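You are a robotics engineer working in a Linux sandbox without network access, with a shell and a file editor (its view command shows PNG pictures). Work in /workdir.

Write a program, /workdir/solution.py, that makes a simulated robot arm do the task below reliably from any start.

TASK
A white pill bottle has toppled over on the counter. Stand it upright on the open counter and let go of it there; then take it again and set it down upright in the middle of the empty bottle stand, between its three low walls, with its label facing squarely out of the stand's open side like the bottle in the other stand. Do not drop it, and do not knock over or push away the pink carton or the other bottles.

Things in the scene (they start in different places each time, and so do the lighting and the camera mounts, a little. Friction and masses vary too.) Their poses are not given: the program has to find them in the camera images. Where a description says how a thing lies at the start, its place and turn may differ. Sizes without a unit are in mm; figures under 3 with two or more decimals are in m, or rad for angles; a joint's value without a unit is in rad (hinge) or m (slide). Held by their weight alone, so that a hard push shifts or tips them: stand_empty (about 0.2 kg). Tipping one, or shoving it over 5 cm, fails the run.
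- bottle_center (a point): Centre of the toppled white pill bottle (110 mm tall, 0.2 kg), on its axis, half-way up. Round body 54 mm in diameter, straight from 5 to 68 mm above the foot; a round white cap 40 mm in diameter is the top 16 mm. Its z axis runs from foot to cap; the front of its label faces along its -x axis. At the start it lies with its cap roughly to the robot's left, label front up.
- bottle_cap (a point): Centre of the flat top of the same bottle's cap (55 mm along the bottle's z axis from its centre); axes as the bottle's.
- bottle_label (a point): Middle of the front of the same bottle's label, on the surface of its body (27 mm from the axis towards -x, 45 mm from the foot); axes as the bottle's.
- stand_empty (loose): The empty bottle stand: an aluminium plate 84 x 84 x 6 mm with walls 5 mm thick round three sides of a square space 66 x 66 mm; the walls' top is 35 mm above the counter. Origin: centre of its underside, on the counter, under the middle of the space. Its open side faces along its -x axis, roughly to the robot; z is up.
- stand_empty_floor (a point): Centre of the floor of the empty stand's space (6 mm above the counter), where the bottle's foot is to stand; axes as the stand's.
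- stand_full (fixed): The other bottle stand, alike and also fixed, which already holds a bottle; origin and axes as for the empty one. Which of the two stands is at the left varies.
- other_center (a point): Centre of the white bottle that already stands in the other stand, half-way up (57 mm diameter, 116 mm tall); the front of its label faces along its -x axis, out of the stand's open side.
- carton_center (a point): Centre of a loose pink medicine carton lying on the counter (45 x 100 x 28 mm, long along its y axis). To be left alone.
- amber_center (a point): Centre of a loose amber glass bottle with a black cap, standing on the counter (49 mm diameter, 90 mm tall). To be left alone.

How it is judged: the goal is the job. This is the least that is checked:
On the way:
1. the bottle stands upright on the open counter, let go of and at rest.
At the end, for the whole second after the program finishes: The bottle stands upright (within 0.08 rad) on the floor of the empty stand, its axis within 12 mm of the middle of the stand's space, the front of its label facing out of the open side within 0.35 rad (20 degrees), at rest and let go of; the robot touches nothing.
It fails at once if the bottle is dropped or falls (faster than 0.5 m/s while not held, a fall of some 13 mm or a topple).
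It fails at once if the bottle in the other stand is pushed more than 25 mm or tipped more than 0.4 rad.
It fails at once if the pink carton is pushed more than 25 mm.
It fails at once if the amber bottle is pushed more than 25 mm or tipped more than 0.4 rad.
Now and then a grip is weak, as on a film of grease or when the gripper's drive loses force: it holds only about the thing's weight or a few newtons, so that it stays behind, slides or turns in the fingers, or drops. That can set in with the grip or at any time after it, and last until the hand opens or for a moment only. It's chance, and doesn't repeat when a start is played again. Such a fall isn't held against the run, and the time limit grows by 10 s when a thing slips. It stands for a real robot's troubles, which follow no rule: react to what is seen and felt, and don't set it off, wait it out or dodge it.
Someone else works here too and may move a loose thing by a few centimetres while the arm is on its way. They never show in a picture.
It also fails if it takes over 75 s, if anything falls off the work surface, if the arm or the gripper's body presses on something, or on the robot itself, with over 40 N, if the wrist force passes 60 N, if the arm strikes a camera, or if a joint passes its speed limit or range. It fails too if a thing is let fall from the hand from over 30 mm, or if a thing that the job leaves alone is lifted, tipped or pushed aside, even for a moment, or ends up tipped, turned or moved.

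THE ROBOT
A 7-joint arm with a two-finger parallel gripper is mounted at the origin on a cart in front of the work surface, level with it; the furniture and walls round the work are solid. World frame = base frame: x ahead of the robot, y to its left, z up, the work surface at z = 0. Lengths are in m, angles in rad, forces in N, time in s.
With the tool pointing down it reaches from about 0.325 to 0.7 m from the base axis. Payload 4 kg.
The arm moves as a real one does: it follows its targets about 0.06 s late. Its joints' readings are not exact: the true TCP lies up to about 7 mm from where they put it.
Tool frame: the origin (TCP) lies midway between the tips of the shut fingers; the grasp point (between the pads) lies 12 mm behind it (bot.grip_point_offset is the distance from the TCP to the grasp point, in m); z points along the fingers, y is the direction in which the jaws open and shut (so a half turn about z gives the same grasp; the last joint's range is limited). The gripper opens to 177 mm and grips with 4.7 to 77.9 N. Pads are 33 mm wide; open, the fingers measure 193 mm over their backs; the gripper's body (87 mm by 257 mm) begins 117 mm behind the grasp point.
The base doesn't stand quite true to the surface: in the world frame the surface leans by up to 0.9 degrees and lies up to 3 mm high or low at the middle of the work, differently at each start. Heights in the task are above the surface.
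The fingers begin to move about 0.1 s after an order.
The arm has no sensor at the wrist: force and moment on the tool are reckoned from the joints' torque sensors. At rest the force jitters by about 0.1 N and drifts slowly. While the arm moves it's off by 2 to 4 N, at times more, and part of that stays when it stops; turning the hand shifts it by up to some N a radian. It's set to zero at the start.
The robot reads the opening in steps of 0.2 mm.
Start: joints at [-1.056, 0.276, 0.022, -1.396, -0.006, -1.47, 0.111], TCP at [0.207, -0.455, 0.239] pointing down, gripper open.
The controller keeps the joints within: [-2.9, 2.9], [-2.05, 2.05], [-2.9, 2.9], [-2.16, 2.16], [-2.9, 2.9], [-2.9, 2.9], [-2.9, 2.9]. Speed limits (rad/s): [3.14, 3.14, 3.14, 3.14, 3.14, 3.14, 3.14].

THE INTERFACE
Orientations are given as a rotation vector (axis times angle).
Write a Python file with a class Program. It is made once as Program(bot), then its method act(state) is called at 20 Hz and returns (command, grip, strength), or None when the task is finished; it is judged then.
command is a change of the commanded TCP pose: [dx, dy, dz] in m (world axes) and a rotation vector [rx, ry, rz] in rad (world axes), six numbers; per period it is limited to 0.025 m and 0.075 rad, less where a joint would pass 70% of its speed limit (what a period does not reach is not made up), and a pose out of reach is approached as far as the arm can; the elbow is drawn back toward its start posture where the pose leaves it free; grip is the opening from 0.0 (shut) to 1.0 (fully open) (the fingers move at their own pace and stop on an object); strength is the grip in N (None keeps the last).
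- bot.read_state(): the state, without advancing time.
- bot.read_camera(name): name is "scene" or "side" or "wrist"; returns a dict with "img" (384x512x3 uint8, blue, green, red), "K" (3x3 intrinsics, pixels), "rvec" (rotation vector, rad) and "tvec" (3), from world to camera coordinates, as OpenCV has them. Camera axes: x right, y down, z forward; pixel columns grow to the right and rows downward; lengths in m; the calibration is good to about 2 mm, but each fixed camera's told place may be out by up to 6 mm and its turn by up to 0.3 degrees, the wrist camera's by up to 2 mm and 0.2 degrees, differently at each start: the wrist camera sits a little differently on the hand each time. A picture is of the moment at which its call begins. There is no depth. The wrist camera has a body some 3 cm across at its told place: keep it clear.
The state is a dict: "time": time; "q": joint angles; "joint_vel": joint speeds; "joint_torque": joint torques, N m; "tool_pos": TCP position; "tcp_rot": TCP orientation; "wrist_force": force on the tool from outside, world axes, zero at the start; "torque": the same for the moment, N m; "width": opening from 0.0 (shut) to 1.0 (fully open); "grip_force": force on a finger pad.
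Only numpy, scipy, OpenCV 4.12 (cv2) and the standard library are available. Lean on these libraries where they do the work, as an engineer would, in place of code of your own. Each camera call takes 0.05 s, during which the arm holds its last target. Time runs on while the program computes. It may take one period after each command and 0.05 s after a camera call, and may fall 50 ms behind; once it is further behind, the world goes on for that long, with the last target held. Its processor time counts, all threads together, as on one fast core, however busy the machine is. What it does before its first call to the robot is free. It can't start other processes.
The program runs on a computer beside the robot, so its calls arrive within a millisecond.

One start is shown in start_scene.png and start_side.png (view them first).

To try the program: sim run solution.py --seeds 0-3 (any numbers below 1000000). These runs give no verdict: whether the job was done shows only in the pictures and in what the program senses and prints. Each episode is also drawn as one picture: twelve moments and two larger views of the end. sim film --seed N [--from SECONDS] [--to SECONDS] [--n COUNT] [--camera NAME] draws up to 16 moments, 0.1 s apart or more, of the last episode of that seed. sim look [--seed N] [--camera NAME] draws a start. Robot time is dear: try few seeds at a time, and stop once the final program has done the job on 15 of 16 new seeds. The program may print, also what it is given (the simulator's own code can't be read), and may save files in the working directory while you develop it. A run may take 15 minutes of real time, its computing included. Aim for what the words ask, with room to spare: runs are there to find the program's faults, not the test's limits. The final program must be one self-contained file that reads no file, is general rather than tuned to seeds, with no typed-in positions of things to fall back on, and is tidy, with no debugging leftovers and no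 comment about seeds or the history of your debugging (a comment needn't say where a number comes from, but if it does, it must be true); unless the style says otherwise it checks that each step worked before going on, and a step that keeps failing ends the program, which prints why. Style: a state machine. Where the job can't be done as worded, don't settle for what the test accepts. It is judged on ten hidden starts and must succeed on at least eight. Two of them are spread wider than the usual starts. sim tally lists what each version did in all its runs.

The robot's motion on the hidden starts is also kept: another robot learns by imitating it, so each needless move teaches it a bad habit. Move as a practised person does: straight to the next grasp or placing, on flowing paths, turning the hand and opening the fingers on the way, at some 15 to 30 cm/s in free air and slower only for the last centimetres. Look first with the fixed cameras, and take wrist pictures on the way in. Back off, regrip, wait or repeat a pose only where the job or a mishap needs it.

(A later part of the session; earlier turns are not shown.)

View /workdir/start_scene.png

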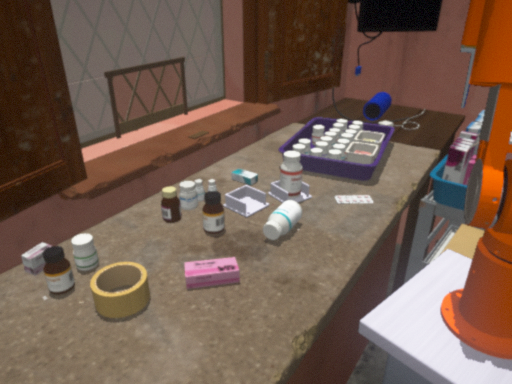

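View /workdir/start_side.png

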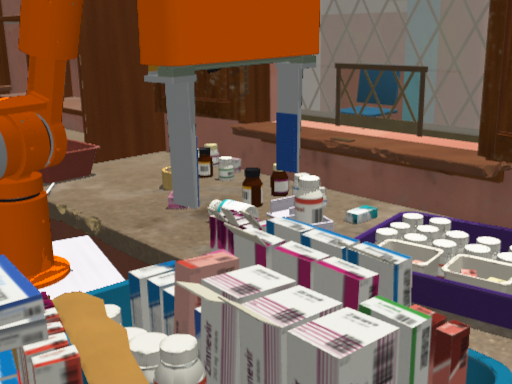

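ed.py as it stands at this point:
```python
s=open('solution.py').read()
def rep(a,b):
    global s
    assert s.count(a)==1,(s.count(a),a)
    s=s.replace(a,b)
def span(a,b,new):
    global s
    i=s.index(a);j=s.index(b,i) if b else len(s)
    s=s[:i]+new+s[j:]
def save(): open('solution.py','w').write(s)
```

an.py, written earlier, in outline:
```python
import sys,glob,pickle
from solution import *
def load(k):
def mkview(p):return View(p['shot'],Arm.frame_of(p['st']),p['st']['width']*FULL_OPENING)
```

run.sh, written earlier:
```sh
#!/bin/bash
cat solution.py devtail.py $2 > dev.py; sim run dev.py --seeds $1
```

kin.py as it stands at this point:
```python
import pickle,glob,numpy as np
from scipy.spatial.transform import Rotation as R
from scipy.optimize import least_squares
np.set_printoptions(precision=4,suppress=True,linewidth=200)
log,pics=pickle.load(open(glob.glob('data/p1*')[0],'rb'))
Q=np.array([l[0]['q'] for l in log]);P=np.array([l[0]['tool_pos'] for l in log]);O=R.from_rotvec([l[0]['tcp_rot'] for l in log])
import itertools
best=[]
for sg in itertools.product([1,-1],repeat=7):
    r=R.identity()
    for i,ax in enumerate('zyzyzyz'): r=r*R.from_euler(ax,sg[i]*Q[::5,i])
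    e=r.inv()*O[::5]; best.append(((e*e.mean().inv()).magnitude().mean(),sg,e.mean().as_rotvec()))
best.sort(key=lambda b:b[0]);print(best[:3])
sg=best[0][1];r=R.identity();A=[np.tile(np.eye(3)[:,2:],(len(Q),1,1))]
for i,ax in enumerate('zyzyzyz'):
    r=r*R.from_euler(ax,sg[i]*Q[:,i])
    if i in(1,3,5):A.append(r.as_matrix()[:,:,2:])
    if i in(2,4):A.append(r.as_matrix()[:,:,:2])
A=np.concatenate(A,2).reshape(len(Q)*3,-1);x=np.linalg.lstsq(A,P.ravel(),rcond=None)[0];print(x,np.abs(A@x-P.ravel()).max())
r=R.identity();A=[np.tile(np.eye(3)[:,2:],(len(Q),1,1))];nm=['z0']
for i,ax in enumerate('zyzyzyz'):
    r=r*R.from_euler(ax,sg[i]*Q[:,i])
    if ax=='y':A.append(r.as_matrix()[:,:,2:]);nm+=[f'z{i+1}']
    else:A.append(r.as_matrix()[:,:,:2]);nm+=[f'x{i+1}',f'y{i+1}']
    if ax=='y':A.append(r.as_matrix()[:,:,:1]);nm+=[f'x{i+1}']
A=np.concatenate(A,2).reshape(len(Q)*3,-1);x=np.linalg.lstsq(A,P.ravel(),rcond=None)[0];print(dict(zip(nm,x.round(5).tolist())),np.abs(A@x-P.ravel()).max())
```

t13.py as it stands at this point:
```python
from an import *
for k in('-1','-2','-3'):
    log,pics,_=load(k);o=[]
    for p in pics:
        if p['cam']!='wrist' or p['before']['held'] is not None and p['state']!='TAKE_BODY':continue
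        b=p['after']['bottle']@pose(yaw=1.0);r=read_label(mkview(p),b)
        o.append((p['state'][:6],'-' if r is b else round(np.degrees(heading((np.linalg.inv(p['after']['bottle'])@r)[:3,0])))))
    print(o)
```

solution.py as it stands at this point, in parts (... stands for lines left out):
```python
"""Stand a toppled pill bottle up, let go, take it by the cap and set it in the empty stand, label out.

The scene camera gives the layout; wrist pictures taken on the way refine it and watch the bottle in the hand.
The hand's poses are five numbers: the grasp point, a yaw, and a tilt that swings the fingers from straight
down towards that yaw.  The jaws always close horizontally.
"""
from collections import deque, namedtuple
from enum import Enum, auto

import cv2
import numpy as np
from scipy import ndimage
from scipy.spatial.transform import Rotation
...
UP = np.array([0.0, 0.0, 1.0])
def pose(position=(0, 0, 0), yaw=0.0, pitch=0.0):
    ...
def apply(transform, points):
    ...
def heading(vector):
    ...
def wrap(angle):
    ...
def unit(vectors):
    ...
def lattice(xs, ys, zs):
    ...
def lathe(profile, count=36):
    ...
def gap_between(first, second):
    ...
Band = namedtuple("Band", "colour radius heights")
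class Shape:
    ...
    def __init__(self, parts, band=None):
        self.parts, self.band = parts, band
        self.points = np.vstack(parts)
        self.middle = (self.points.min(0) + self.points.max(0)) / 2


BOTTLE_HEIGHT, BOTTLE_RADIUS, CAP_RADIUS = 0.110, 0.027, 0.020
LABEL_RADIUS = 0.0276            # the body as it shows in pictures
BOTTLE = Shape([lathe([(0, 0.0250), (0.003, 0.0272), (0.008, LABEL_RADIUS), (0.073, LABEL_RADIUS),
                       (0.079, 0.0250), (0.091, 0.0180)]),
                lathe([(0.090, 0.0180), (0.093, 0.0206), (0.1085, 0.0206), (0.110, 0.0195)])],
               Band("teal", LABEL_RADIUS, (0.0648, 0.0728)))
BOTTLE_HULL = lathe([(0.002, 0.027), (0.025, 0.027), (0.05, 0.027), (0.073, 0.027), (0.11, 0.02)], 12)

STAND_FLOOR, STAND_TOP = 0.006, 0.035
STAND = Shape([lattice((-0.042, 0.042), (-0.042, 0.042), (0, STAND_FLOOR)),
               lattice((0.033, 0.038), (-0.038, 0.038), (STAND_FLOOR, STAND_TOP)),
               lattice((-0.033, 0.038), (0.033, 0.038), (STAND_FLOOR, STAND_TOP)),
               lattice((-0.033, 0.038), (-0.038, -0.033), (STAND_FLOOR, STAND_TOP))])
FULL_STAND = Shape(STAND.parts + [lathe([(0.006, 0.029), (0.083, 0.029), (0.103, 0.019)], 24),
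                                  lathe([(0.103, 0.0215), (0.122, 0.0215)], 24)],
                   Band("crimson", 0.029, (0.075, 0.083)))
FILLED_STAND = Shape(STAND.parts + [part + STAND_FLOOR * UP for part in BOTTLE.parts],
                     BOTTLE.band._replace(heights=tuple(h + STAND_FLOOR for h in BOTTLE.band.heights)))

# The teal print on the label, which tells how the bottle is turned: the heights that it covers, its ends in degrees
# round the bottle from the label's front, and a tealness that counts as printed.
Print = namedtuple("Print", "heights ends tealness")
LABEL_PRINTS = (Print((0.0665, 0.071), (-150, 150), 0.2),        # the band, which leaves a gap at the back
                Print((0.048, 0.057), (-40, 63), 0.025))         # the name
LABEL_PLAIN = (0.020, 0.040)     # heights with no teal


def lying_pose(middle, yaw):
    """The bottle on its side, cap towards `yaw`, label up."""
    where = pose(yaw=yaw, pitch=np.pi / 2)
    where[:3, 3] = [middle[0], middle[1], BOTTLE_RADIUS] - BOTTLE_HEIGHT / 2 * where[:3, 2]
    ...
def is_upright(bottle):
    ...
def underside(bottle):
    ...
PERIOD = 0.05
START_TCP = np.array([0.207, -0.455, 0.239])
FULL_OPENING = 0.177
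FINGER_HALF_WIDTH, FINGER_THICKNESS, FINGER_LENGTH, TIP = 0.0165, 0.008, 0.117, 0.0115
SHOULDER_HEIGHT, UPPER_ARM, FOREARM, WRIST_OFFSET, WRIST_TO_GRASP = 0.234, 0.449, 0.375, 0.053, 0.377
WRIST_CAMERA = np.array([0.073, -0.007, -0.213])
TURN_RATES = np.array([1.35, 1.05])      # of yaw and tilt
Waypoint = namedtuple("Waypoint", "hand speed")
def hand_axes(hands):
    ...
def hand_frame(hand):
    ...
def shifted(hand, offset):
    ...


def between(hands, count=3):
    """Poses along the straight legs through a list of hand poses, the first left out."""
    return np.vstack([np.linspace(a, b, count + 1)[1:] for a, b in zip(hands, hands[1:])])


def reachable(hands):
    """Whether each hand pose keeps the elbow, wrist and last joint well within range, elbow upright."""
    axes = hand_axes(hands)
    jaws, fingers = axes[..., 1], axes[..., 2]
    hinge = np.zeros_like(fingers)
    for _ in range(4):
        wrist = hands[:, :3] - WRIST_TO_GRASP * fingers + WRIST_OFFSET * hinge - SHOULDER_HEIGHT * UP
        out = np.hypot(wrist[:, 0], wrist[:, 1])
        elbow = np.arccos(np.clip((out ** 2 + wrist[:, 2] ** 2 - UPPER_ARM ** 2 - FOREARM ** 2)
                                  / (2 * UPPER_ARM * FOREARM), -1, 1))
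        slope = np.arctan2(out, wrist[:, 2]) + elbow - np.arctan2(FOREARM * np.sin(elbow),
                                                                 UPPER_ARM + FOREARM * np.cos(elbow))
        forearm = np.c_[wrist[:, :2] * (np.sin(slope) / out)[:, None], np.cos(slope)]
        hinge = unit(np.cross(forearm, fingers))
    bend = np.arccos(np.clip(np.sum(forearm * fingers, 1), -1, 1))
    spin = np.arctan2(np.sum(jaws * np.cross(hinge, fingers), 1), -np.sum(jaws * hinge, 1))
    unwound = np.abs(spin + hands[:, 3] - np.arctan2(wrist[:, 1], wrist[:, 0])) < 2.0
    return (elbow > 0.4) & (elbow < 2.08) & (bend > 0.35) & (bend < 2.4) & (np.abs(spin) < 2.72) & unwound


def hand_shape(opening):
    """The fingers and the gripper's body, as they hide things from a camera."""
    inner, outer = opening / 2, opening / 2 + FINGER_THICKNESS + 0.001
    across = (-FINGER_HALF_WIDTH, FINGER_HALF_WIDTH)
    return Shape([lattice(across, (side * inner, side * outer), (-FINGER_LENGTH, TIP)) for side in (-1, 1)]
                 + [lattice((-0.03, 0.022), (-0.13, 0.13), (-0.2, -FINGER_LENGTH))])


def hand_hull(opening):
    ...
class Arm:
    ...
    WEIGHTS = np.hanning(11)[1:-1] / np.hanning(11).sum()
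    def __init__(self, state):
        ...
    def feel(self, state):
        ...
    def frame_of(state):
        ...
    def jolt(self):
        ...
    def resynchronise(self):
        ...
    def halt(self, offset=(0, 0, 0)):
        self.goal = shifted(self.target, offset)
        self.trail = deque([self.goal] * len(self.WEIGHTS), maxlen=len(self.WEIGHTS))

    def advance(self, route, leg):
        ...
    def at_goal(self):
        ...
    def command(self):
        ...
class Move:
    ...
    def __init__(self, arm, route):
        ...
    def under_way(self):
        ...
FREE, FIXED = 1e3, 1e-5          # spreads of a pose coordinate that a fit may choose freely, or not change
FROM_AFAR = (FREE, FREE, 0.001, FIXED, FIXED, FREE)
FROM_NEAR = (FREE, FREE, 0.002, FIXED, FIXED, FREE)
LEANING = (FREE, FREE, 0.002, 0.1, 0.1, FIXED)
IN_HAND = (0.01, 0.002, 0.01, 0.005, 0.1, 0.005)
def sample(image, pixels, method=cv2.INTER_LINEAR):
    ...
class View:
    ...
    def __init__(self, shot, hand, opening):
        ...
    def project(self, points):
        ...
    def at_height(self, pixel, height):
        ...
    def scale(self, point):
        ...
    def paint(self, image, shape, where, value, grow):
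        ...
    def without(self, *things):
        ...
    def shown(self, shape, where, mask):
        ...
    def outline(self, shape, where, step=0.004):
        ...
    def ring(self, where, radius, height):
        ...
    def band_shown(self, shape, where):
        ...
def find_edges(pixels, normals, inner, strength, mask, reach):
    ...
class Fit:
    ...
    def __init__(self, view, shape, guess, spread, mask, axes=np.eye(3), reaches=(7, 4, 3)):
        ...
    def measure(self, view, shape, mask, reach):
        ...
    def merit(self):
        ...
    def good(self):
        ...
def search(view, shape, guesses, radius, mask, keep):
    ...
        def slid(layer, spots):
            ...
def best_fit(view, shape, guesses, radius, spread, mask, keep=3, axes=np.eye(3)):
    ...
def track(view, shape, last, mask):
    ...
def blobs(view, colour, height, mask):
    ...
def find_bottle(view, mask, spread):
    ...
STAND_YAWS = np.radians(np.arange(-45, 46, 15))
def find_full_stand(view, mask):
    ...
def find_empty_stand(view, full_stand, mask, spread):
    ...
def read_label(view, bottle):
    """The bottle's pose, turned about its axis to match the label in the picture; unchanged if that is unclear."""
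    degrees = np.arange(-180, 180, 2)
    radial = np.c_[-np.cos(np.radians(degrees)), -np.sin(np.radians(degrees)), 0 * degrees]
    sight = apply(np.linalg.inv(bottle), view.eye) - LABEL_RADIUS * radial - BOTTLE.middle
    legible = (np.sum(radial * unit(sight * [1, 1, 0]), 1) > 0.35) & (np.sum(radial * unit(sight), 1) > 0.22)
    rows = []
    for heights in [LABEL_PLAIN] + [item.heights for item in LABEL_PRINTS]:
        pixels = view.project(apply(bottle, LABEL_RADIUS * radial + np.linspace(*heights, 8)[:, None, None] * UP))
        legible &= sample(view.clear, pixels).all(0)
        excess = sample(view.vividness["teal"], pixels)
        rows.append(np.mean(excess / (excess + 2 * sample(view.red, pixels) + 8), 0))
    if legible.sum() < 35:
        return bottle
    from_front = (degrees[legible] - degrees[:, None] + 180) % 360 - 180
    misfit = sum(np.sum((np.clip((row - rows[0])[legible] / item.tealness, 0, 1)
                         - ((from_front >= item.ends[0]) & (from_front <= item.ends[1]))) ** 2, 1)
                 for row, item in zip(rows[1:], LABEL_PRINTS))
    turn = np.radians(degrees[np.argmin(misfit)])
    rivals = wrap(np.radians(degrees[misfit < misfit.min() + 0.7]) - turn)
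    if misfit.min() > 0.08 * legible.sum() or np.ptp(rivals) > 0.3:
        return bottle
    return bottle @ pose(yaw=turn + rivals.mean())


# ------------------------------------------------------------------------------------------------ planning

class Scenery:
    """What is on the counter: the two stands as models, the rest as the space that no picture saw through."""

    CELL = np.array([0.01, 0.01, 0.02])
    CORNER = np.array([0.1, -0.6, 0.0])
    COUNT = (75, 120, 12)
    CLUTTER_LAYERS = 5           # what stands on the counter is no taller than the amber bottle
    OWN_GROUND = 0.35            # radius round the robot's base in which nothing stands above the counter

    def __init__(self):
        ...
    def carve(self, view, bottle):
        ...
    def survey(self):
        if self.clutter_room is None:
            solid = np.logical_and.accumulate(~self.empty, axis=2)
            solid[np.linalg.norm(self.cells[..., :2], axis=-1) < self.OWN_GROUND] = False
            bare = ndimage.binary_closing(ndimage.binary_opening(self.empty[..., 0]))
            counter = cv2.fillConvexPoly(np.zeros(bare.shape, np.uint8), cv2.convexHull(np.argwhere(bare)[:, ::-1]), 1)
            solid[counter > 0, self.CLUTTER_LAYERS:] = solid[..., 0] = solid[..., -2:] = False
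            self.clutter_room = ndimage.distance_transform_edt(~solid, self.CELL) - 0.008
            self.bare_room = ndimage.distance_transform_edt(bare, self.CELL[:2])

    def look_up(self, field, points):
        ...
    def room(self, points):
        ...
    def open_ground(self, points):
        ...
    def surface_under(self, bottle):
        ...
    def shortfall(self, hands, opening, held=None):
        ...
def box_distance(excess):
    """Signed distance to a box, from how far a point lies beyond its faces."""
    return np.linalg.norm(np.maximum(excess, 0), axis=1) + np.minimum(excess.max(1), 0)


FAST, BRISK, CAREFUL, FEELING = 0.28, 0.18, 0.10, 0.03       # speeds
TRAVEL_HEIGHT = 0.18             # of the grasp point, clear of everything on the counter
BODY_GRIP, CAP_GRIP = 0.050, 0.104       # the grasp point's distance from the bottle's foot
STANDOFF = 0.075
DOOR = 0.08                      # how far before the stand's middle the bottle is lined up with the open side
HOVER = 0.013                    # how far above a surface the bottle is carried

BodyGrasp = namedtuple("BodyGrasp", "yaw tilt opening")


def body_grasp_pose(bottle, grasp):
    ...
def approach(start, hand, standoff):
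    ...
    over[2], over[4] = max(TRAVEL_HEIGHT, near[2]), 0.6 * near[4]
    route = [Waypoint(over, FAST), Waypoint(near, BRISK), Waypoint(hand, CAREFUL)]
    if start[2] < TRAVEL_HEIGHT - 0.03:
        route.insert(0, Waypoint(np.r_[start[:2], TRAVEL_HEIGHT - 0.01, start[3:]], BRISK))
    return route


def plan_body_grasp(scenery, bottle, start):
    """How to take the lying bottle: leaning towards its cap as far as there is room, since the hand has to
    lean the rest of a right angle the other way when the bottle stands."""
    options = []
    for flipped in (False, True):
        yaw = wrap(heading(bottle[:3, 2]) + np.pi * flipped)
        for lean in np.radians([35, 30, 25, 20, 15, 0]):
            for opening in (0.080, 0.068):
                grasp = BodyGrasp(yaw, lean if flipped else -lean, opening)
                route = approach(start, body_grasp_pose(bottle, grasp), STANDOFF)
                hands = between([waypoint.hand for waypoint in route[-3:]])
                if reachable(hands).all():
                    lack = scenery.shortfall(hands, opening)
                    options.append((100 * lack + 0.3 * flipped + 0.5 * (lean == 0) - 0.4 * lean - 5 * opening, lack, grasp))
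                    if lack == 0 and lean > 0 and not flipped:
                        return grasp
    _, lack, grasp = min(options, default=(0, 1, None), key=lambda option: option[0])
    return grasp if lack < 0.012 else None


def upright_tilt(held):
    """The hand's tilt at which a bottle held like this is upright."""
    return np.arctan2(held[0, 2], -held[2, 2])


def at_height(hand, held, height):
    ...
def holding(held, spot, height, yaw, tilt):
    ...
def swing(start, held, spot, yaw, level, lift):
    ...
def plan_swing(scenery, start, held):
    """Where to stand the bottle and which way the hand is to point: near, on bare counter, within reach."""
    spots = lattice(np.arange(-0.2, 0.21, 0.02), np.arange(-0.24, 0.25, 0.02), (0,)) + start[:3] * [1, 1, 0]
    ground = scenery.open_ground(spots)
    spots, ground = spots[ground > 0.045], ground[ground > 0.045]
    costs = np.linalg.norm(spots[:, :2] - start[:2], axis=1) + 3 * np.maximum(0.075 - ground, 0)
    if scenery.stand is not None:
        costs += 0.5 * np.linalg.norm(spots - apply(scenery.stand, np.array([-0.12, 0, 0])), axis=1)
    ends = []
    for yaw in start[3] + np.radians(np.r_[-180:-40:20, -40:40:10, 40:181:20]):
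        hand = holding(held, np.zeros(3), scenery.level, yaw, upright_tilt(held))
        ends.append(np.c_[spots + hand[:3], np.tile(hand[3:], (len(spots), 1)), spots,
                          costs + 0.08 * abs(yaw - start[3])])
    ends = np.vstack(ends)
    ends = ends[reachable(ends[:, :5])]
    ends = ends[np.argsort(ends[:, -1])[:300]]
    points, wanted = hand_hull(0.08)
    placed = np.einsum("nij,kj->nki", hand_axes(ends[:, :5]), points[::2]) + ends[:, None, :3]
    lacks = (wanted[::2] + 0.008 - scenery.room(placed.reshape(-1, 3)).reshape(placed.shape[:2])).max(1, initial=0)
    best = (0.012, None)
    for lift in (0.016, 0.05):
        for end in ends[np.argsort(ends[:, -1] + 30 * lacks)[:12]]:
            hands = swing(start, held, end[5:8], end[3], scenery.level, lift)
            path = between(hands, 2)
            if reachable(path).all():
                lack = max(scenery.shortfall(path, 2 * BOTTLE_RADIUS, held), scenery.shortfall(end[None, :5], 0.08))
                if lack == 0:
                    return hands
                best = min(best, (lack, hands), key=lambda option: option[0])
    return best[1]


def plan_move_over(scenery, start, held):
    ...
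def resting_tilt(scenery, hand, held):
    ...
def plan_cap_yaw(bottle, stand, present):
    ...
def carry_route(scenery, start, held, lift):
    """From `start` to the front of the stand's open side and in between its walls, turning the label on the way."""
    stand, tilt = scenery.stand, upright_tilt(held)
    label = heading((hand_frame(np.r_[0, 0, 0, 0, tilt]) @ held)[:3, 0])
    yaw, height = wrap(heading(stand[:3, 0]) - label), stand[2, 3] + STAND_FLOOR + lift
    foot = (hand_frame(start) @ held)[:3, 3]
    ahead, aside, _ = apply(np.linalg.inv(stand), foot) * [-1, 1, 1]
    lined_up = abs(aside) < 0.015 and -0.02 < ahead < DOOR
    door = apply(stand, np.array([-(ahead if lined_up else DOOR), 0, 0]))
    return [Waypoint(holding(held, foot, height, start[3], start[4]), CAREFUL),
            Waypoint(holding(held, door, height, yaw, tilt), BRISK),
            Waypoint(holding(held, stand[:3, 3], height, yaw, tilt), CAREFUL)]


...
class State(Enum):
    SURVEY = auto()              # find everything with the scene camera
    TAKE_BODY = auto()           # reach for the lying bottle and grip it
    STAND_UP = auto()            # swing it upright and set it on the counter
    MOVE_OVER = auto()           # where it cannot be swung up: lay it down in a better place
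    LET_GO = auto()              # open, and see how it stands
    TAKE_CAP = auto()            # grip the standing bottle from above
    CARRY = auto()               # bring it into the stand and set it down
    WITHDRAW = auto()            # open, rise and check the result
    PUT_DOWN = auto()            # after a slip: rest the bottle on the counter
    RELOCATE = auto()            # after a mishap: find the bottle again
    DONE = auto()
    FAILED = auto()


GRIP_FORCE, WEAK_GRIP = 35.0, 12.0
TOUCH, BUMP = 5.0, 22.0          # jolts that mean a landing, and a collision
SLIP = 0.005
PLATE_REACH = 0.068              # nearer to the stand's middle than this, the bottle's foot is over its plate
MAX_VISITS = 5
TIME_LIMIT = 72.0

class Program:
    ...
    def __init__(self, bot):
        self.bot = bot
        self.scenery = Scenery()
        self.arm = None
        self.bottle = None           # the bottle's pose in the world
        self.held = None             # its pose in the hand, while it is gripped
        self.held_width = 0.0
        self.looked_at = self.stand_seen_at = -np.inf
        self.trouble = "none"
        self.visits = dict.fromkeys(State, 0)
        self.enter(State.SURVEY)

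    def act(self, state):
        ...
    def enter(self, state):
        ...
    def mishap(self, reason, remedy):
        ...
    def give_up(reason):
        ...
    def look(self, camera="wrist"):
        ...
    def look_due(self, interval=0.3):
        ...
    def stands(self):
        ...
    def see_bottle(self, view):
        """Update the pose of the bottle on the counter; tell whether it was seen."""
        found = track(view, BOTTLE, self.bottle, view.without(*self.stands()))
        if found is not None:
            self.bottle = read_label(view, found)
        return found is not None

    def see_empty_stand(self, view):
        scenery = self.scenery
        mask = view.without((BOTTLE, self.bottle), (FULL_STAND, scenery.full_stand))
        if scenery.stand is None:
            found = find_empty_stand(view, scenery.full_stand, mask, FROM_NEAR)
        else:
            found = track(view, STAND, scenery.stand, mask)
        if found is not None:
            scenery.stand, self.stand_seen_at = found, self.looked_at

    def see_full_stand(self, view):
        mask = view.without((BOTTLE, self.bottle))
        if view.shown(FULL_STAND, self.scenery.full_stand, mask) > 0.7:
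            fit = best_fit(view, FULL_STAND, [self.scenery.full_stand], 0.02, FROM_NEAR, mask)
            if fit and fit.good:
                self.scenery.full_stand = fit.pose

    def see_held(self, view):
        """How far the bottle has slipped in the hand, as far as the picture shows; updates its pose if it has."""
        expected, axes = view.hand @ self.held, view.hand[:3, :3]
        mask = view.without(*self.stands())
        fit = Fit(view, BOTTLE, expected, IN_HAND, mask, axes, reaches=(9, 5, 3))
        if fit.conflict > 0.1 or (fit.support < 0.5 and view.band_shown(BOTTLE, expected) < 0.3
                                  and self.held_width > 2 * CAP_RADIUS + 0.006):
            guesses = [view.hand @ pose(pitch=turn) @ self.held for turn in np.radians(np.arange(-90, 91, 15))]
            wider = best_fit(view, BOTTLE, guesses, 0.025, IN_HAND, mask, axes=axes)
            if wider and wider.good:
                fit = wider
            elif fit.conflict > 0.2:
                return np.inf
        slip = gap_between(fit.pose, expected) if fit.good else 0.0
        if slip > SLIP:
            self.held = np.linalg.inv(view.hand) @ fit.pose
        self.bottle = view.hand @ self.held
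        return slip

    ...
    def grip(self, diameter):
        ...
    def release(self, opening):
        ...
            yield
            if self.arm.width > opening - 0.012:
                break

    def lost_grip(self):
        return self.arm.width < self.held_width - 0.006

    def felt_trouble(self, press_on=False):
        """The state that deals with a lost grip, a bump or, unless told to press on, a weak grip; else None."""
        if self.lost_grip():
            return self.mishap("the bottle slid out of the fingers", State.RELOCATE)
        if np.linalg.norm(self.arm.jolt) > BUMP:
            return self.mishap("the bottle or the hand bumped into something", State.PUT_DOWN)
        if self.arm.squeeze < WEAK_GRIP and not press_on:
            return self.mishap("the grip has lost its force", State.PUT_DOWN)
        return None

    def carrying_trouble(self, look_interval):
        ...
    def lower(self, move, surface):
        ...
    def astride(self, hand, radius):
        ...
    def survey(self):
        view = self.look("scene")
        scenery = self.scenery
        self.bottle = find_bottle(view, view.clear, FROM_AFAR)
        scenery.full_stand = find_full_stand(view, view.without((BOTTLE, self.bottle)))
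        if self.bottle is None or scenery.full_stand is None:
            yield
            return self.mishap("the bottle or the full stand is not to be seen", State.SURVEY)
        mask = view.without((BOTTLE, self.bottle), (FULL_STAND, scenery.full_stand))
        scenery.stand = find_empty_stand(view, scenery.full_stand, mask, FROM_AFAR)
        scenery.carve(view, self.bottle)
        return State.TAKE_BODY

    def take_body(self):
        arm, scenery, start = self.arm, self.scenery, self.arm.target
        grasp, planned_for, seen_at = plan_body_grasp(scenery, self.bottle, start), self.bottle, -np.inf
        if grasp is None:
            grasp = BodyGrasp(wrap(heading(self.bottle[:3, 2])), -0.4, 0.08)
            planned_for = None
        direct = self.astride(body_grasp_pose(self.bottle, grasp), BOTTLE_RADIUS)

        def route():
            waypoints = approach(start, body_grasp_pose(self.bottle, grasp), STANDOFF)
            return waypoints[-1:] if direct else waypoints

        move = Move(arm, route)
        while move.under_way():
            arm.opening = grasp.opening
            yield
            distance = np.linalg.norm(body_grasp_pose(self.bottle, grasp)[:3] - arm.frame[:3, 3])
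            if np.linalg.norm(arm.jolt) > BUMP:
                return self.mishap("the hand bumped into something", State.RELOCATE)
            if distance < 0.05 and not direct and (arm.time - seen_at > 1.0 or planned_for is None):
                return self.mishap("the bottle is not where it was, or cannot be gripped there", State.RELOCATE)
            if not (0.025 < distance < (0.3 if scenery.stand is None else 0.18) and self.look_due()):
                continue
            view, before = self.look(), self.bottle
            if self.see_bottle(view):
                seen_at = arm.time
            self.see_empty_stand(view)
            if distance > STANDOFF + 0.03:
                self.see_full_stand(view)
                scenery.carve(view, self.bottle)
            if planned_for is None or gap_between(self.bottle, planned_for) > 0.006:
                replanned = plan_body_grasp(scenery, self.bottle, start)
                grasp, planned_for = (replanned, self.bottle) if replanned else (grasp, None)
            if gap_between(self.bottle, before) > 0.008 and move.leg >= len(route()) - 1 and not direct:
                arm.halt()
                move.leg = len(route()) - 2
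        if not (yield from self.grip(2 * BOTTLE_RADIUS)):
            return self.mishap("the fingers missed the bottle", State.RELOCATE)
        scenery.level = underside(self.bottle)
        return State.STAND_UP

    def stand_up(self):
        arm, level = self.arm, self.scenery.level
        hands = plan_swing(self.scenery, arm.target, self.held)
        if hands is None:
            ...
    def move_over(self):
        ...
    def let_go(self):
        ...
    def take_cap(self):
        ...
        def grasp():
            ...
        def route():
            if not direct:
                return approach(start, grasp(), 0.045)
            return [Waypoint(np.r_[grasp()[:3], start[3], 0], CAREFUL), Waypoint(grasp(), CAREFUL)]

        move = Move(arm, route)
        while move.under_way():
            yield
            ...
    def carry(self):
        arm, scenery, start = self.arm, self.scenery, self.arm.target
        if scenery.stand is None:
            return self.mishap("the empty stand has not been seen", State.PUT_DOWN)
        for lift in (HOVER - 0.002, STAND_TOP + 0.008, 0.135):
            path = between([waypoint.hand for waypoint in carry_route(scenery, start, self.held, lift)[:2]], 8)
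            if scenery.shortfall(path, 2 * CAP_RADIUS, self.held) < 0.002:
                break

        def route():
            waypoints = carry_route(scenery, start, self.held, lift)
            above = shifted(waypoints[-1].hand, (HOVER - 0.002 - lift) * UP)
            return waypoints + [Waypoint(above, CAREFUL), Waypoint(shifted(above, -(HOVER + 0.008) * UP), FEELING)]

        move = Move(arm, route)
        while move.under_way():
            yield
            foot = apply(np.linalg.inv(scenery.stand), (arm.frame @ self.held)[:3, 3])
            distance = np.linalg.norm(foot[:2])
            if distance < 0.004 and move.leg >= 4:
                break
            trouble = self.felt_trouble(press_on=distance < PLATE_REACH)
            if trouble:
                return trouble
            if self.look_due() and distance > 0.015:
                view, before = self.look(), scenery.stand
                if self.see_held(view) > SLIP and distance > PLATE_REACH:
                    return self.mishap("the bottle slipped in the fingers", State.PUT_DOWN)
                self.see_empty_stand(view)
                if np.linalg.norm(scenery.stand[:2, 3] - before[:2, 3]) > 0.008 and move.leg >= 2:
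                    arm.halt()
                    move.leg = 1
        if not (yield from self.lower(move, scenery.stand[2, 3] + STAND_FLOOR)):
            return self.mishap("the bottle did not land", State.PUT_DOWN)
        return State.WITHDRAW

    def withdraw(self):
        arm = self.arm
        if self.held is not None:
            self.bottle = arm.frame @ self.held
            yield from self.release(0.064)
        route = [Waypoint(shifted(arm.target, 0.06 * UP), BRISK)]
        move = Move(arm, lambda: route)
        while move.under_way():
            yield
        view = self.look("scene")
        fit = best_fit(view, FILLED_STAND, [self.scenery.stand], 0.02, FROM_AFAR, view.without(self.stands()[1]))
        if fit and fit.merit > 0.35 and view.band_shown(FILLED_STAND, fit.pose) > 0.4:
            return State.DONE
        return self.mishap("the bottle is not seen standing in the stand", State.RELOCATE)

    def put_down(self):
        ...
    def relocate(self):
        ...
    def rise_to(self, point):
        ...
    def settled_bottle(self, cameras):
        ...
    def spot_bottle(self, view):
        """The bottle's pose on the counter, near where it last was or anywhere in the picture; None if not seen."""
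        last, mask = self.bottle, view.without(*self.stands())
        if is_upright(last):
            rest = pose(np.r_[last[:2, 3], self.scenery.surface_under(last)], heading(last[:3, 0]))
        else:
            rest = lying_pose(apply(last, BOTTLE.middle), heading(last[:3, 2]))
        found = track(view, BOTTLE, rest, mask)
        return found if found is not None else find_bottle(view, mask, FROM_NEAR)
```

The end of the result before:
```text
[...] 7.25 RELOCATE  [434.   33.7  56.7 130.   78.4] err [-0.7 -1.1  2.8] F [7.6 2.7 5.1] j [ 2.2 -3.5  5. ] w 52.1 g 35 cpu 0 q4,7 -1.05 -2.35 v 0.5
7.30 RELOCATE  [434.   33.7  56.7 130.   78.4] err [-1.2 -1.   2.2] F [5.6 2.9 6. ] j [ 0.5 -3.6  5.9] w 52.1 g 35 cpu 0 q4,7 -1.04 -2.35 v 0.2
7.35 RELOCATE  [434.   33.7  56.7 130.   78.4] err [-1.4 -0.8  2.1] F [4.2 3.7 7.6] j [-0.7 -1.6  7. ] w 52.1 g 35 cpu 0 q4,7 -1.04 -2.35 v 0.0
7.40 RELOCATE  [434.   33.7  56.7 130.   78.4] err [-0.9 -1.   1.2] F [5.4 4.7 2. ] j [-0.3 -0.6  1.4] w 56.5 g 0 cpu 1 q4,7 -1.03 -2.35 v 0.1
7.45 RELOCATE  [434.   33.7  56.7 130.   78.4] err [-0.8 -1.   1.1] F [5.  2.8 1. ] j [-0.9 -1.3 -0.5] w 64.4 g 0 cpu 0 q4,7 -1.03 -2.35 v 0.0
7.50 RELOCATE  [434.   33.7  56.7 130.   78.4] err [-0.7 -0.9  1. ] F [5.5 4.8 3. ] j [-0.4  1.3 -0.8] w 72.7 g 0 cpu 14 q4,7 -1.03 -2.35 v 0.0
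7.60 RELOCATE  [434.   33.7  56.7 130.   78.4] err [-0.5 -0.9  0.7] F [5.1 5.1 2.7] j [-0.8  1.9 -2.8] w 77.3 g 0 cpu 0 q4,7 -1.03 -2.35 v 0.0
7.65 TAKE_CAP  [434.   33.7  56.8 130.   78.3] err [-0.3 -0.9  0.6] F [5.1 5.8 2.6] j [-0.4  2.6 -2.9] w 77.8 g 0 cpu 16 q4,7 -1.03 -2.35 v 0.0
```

```bash
cd /workdir; python3 an.py l 965422 4.6 5.8 | awk '{print $1,$2,$(NF-10),$(NF-9),$(NF-8),$(NF-7)}' | tr '\n' ';'; python3 - <<'E'
from ed import *
rep('''def reachable(hands):
    """Whether each hand pose keeps the elbow, wrist and last joint well within range, elbow upright."""''','''def reachable(hands, elbow_limit=2.23):
    """Whether each hand pose keeps the elbow, wrist and last joint within range.

    The elbow's bend is reckoned for an upright elbow.  It may be a little over the joint's range, which the
    controller makes up for by swinging the elbow aside.
    """''')
rep("(elbow > 0.4) & (elbow < 2.08) & (bend > 0.35) & (bend < 2.4) & (np.abs(spin) < 2.72) & unwound","(elbow > 0.4) & (elbow < elbow_limit) & (bend > 0.35) & (np.abs(spin) < 2.72) & unwound")
rep("ends[reachable(ends[:, :5])]","ends[reachable(ends[:, :5], elbow_limit=2.08)]")
rep("costs + 0.08 * abs(yaw - start[3])]","costs + 0.05 * abs(yaw - start[3]) + 0.04 * abs(yaw)]")
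rep("LABEL_PLAIN = (0.020, 0.040)","LABEL_PLAIN = (0.032, 0.042)")
rep("GRIP_FORCE, WEAK_GRIP = 35.0, 12.0","GRIP_FORCE, WEAK_GRIP = 35.0, 24.0")
rep("CELL = np.array([0.01, 0.01, 0.02])","CELL = np.array([0.01, 0.01, 0.024])")
rep("COUNT = (75, 120, 12)","COUNT = (75, 120, 10)")
rep("CLUTTER_LAYERS = 5           # what stands on the counter is no taller than the amber bottle","CLUTTER_TOP = 0.09           # of what stands on the counter: the amber bottle's height")
rep('''            solid[counter > 0, self.CLUTTER_LAYERS:] = solid[..., 0] = solid[..., -2:] = False
''','''            solid[(counter[..., None] > 0) & (self.cells[..., 2] > self.CLUTTER_TOP + self.CELL[2] / 2)] = False
            solid[..., 0] = solid[..., -2:] = False
''')
rep("self.CELL) - 0.008","self.CELL) - 0.006")
span("    def see_full_stand(","    def see_held(",'''    def see_full_stand(self, view):
        found = track(view, FULL_STAND, self.scenery.full_stand, view.without((BOTTLE, self.bottle)))
        if found is not None:
            self.scenery.full_stand = found

''')
rep('''        if found is not None:
            scenery.stand, self.stand_seen_at = found, self.looked_at''','''        if found is not None:
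            first_sight, scenery.stand = scenery.stand is None, found
            if first_sight:
                scenery.carve(self.overview, None)''')
rep("        self.looked_at = self.stand_seen_at = -np.inf\n","        self.looked_at = -np.inf\n        self.overview = None         # the scene camera's first picture\n")
rep('''        view = self.look("scene")
        scenery = self.scenery
''','''        view = self.overview = self.look("scene")
        scenery = self.scenery
''')
span("    def take_body(self):","        if not (yield from self.grip(2 * BOTTLE_RADIUS))",'''    def take_body(self):
        arm, scenery, start = self.arm, self.scenery, self.arm.target
        grasp, has_room = plan_body_grasp(scenery, self.bottle, start)
        if grasp is None:
            return self.give_up("the bottle lies out of reach")
        direct = has_room and self.astride(body_grasp_pose(self.bottle, grasp), BOTTLE_RADIUS)

        def route():
            waypoints = approach(start, body_grasp_pose(self.bottle, grasp), STANDOFF)
            return waypoints[-1:] if direct else waypoints

        move, seen_at = Move(arm, route), -np.inf
        while move.under_way():
            arm.opening = grasp.opening
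            yield
            distance = np.linalg.norm(body_grasp_pose(self.bottle, grasp)[:3] - arm.frame[:3, 3])
            if self.bumped():
                return self.mishap("the hand bumped into something", State.RELOCATE)
            if direct or move.leg < len(route()) - 3:
                continue
            if move.leg >= len(route()) - 1 and distance < STANDOFF:
                if arm.time - seen_at > 1.2:
                    return self.mishap("the bottle is not where it was", State.RELOCATE)
                if not has_room:
                    return self.mishap("there is no room for the hand round the bottle", State.RELOCATE)
            if 0.025 < distance < (0.3 if scenery.stand is None else 0.2) and self.look_due():
                view, before = self.look(), self.bottle
                if self.see_bottle(view):
                    seen_at = arm.time
                self.see_full_stand(view)
                self.see_empty_stand(view)
                moved = gap_between(self.bottle, before) > 0.008
                if moved or distance > STANDOFF:
                    scenery.carve(view, self.bottle)
                    replanned, has_room = plan_body_grasp(scenery, self.bottle, start, grasp)
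                    grasp = replanned or grasp
                if moved and move.leg >= len(route()) - 1:
                    arm.halt()
                    move.leg = len(route()) - 2
''')
span("def plan_body_grasp(","def upright_tilt",'''def plan_body_grasp(scenery, bottle, start, present=None):
    """How to take the lying bottle, and whether there is room for that.

    The hand leans towards the cap as far as it can, since it has to lean the rest of a right angle the other
    way when the bottle stands.  It keeps to the present plan's way round unless the other is clearly better.
    """
    options = []
    for flipped, lean, opening in itertools.product((False, True), LEANS, (0.080, 0.068)):
        grasp = BodyGrasp(wrap(heading(bottle[:3, 2]) + np.pi * flipped), lean if flipped else -lean, opening)
        route = approach(start, body_grasp_pose(bottle, grasp), STANDOFF)
        hands = between([waypoint.hand for waypoint in route[-3:]])
        if not reachable(hands).all():
            continue
        lack = scenery.shortfall(hands, opening)
        turns_round = flipped if present is None else abs(grasp.yaw - present.yaw) > 1
        if lack == 0 and lean > 0 and not turns_round:
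            return grasp, True
        options.append((100 * lack + 0.6 * turns_round + 0.7 * (lean == 0) - 0.4 * lean - 5 * opening, lack, grasp))
    _, lack, grasp = min(options, default=(0, np.inf, None), key=lambda option: option[0])
    return grasp, lack < 0.012


''')
rep("STANDOFF = 0.075\n","LEANS = np.radians([35, 30, 25, 20, 15, 0])\nSTANDOFF = 0.075\n")
rep("from collections import","import itertools\nfrom collections import")
rep('''    def felt_trouble(''','''    def bumped(self):
        """Whether the hand has run into something; if so, it stops and gives way."""
        jolt = self.arm.jolt
        if np.linalg.norm(jolt) < BUMP:
            return False
        self.arm.halt(self.arm.frame[:3, 3] - self.arm.target[:3] + 0.004 * unit(jolt))
        return True

    def felt_trouble(''')
rep('''        if np.linalg.norm(self.arm.jolt) > BUMP:
            return self.mishap("the bottle or''','''        if self.bumped():
            return self.mishap("the bottle or''')
rep('''            if np.linalg.norm(arm.jolt) > BUMP:''','''            if self.bumped():''')
rep('''        self.goal = shifted(self.target, offset)
''','''        self.target = self.goal = shifted(self.target, offset)
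''')
rep("for lift in (HOVER - 0.002, STAND_TOP + 0.008, 0.135):","for lift in (HOVER - 0.002, STAND_TOP + 0.005, 0.135):")
rep("    return [Waypoint(holding(held, foot, height, start[3], start[4]), CAREFUL),","    return [Waypoint(holding(held, foot, height, start[3], start[4]), CAREFUL if lift < HOVER else BRISK),")
save()
E
python3 t13.py >/dev/null; sed -i "s/for k in('-1','-2','-3')/for k in sys.argv[1:]/" t13.py; python3 t13.py 806872 -2 -3 -4; ./run.sh 5,8,9,10,11,12
```

```text
4.60 TAKE_BODY w 67.7 g 0;4.65 TAKE_BODY w 58.4 g 0;4.70 TAKE_BODY w 52.3 g 35;4.75 STAND_UP w 52.3 g 35;4.85 STAND_UP w 52.3 g 35;4.90 STAND_UP w 52.3 g 35;4.95 STAND_UP w 52.3 g 35;5.00 STAND_UP w 52.3 g 35;5.05 STAND_UP w 52.3 g 35;5.10 STAND_UP w 52.3 g 35;5.15 STAND_UP w 52.3 g 35;5.25 STAND_UP w 52.3 g 35;5.30 STAND_UP w 52.3 g 35;5.35 STAND_UP w 52.3 g 35;5.40 STAND_UP w 52.3 g 35;5.45 STAND_UP w 52.3 g 21;5.50 STAND_UP w 52.3 g 19;5.55 STAND_UP w 52.3 g 19;5.60 STAND_UP w 52.3 g 19;5.65 STAND_UP w 52.3 g 19;5.70 STAND_UP w 52.3 g 19;5.75 STAND_UP w 52.3 g 19;5.80 STAND_UP w 52.3 g 19;[('TAKE_B', 12), ('TAKE_B', 12), ('TAKE_B', 12), ('TAKE_B', 12), ('TAKE_B', 12), ('TAKE_B', 12), ('LET_GO', 12), ('TAKE_C', '-'), ('LET_GO', 13), ('TAKE_C', '-'), ('LET_GO', '-'), ('TAKE_C', '-'), ('LET_GO', '-'), ('TAKE_C', '-'), ('LET_GO', '-'), ('TAKE_C', '-'), ('LET_GO', '-')]
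[('TAKE_B', 0), ('TAKE_B', 0), ('TAKE_B', 2), ('TAKE_B', 0), ('TAKE_B', -2), ('TAKE_B', -1), ('RELOCA', '-'), ('RELOCA', '-'), ('TAKE_C', '-'), ('TAKE_C', '-')]
[('TAKE_B', 0), ('TAKE_B', 0), ('TAKE_B', -1), ('TAKE_B', -1), ('TAKE_B', 0), ('RELOCA', 14), ('RELOCA', 14), ('TAKE_B', 0), ('LET_GO', 0), ('TAKE_C', '-'), ('TAKE_C', '-')]
[('TAKE_B', '-'), ('TAKE_B', '-'), ('TAKE_B', 0), ('TAKE_B', 0), ('TAKE_B', 0), ('TAKE_B', 0), ('TAKE_B', 0), ('TAKE_B', 0), ('LET_GO', -2), ('TAKE_C', '-'), ('TAKE_C', '-')]
seed 5: ran (14.71 s, 0.21 s of it while the program computed)
  peaks (forces smoothed over 0.04 s; joint_speed as a share of its limit): {'wrist_N': 9.47, 'joint_speed': 0.76}
  printed:
    data/r_1799220130411291692.pkl SURVEY@0 TAKE_BODY@0.0 STAND_UP@4.66 LET_GO@7.21 TAKE_CAP@7.46 CARRY@9.31 WITHDRAW@12.46 DONE@13.36
seed 8: ran (15.55 s, 0.25 s of it while the program computed)
  peaks (forces smoothed over 0.04 s; joint_speed as a share of its limit): {'wrist_N': 11.7, 'joint_speed': 0.5}; upsets: ['bottle was moved 16 mm at 2.4 s']
  printed:
    data/r_1799220143407601567.pkl SURVEY@0 TAKE_BODY@0.0 STAND_UP@4.75 LET_GO@7.5 TAKE_CAP@7.75 CARRY@9.95 WITHDRAW@13.3 DONE@14.2
seed 9: ran (15.31 s, 0.21 s of it while the program computed)
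  peaks (forces smoothed over 0.04 s; joint_speed as a share of its limit): {'wrist_N': 10.86, 'joint_speed': 0.74}; upsets: ['bottle was moved 22 mm at 2.2 s']
  printed:
    data/r_1799220144698703100.pkl SURVEY@0 TAKE_BODY@0.0 STAND_UP@4.56 LET_GO@7.26 TAKE_CAP@7.51 CARRY@9.21 WITHDRAW@13.06 DONE@13.96
seed 10: ran (14.93 s, 0.18 s of it while the program computed)
  peaks (forces smoothed over 0.04 s; joint_speed as a share of its limit): {'wrist_N': 8.37, 'joint_speed': 0.7}
  printed:
    data/r_1799220129519237005.pkl SURVEY@0 TAKE_BODY@0.0 STAND_UP@4.53 LET_GO@7.18 TAKE_CAP@7.43 CARRY@9.43 WITHDRAW@12.63 DONE@13.58
seed 11: ran (15.52 s, 0.23 s of it while the program computed)
  peaks (forces smoothed over 0.04 s; joint_speed as a share of its limit): {'wrist_N': 10.4, 'joint_speed': 0.64}
  printed:
    data/r_1799220163012972538.pkl SURVEY@0 TAKE_BODY@0.0 STAND_UP@4.33 LET_GO@7.08 TAKE_CAP@7.33 CARRY@9.53 WITHDRAW@13.28 DONE@14.18
seed 12: ran (14.77 s, 0.27 s of it while the program computed)
  peaks (forces smoothed over 0.04 s; joint_speed as a share of its limit): {'wrist_N': 11.65, 'joint_speed': 0.7}
  printed:
    data/r_1799220155201717834.pkl SURVEY@0 TAKE_BODY@0.0 STAND_UP@4.57 LET_GO@7.17 TAKE_CAP@7.42 CARRY@9.27 WITHDRAW@12.52 DONE@13.42
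seed 5 drawn, picture: /workdir/pics/film_25_5.png
seed 8 drawn, picture: /workdir/pics/film_25_8.png
seed 9 drawn, picture: /workdir/pics/film_25_9.png
seed 10 drawn, picture: /workdir/pics/film_25_10.png
seed 11 drawn, picture: /workdir/pics/film_25_11.png
seed 12 drawn, picture: /workdir/pics/film_25_12.png
6 run
```

```bash
cd /workdir; cat > t14.py <<'E'
from an import *
import inspect
exec(inspect.getsource(read_label).replace("    if legible.sum() < 35:","    print('n',legible.sum(),end=' ')\n    if legible.sum() < 35:").replace("    if misfit.min() >","    print('mis %.1f turn %.0f ptp %.2f'%(misfit.min(),np.degrees(turn),np.ptp(rivals)),end=' ')\n    if misfit.min() >"))
for k,S in(('806872','LET_GO'),('965422','RELOCATE')):
  for p in load(k)[1]:
    if p['state']==S:read_label(mkview(p),p['after']['bottle']);print()
E
python3 t14.py
```

```text
n 57 mis 0.3 turn 14 ptp 0.03 
n 38 mis 0.2 turn 12 ptp 0.03 
n 4 
n 6 
n 4 
n 4 
n 24 
n 26
```

```bash
cd /workdir; python3 - <<'E'
from ed import *
rep("LABEL_PLAIN = (0.032, 0.042)","LABEL_PLAIN = (0.039, 0.044)")
rep("lattice((-0.03, 0.022), (-0.13, 0.13)","lattice((-0.03, 0.016), (-0.13, 0.13)")
rep('''            rest = lying_pose(apply(last, BOTTLE.middle), heading(last[:3, 2]))
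''','''            rest = lying_pose(apply(last, BOTTLE.middle), heading(last[:3, 2]))
            rest = rest @ pose(yaw=heading(rest[:3, :3].T @ last[:3, 0]))
''')
save()
E
python3 t14.py
cat > t15.py <<'E'
from an import *
import inspect,solution
log,pics,_=load('806872')
for p in pics:
    if p['state']=='LET_GO':
        v=mkview(p);v.clear[:324]=1;b=p['after']['bottle'];r=read_label(v,b);print('-' if r is b else np.degrees(heading((np.linalg.inv(b)@r)[:3,0])))
E
python3 t15.py
cat > ends.py <<'E'
import sys,cv2,numpy as np
T=[]
for f in sys.argv[1:]:
    im=cv2.imread(f);t=im[675:,:];t=np.hstack([t[60:380,120:520],t[110:430,800:1100]]);cv2.putText(t,f[10:-4],(5,20),0,.6,(0,255,255));T.append(t)
T+=[T[0]*0]*(-len(T)%3)
cv2.imwrite('m.png',np.vstack([np.hstack(T[i:i+3]) for i in range(0,len(T),3)]))
E
python3 ends.py pics/film_25_*
```

```text
n 57 mis 0.3 turn 14 ptp 0.03 
n 51 mis 0.2 turn 12 ptp 0.03 
n 53 mis 0.3 turn 12 ptp 0.03 
n 50 mis 0.1 turn 12 ptp 0.03 
n 46 mis 0.6 turn 36 ptp 0.03 
n 50 mis 0.2 turn 52 ptp 0.03 
n 62 mis 0.7 turn 0 ptp 0.03 
n 62 mis 0.8 turn 0 ptp 0.03 
13.000000000000002
13.000000000000002
13.000000000000002
13.0
34.99999999999999
51.00000000000001
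```

View /workdir/m.png

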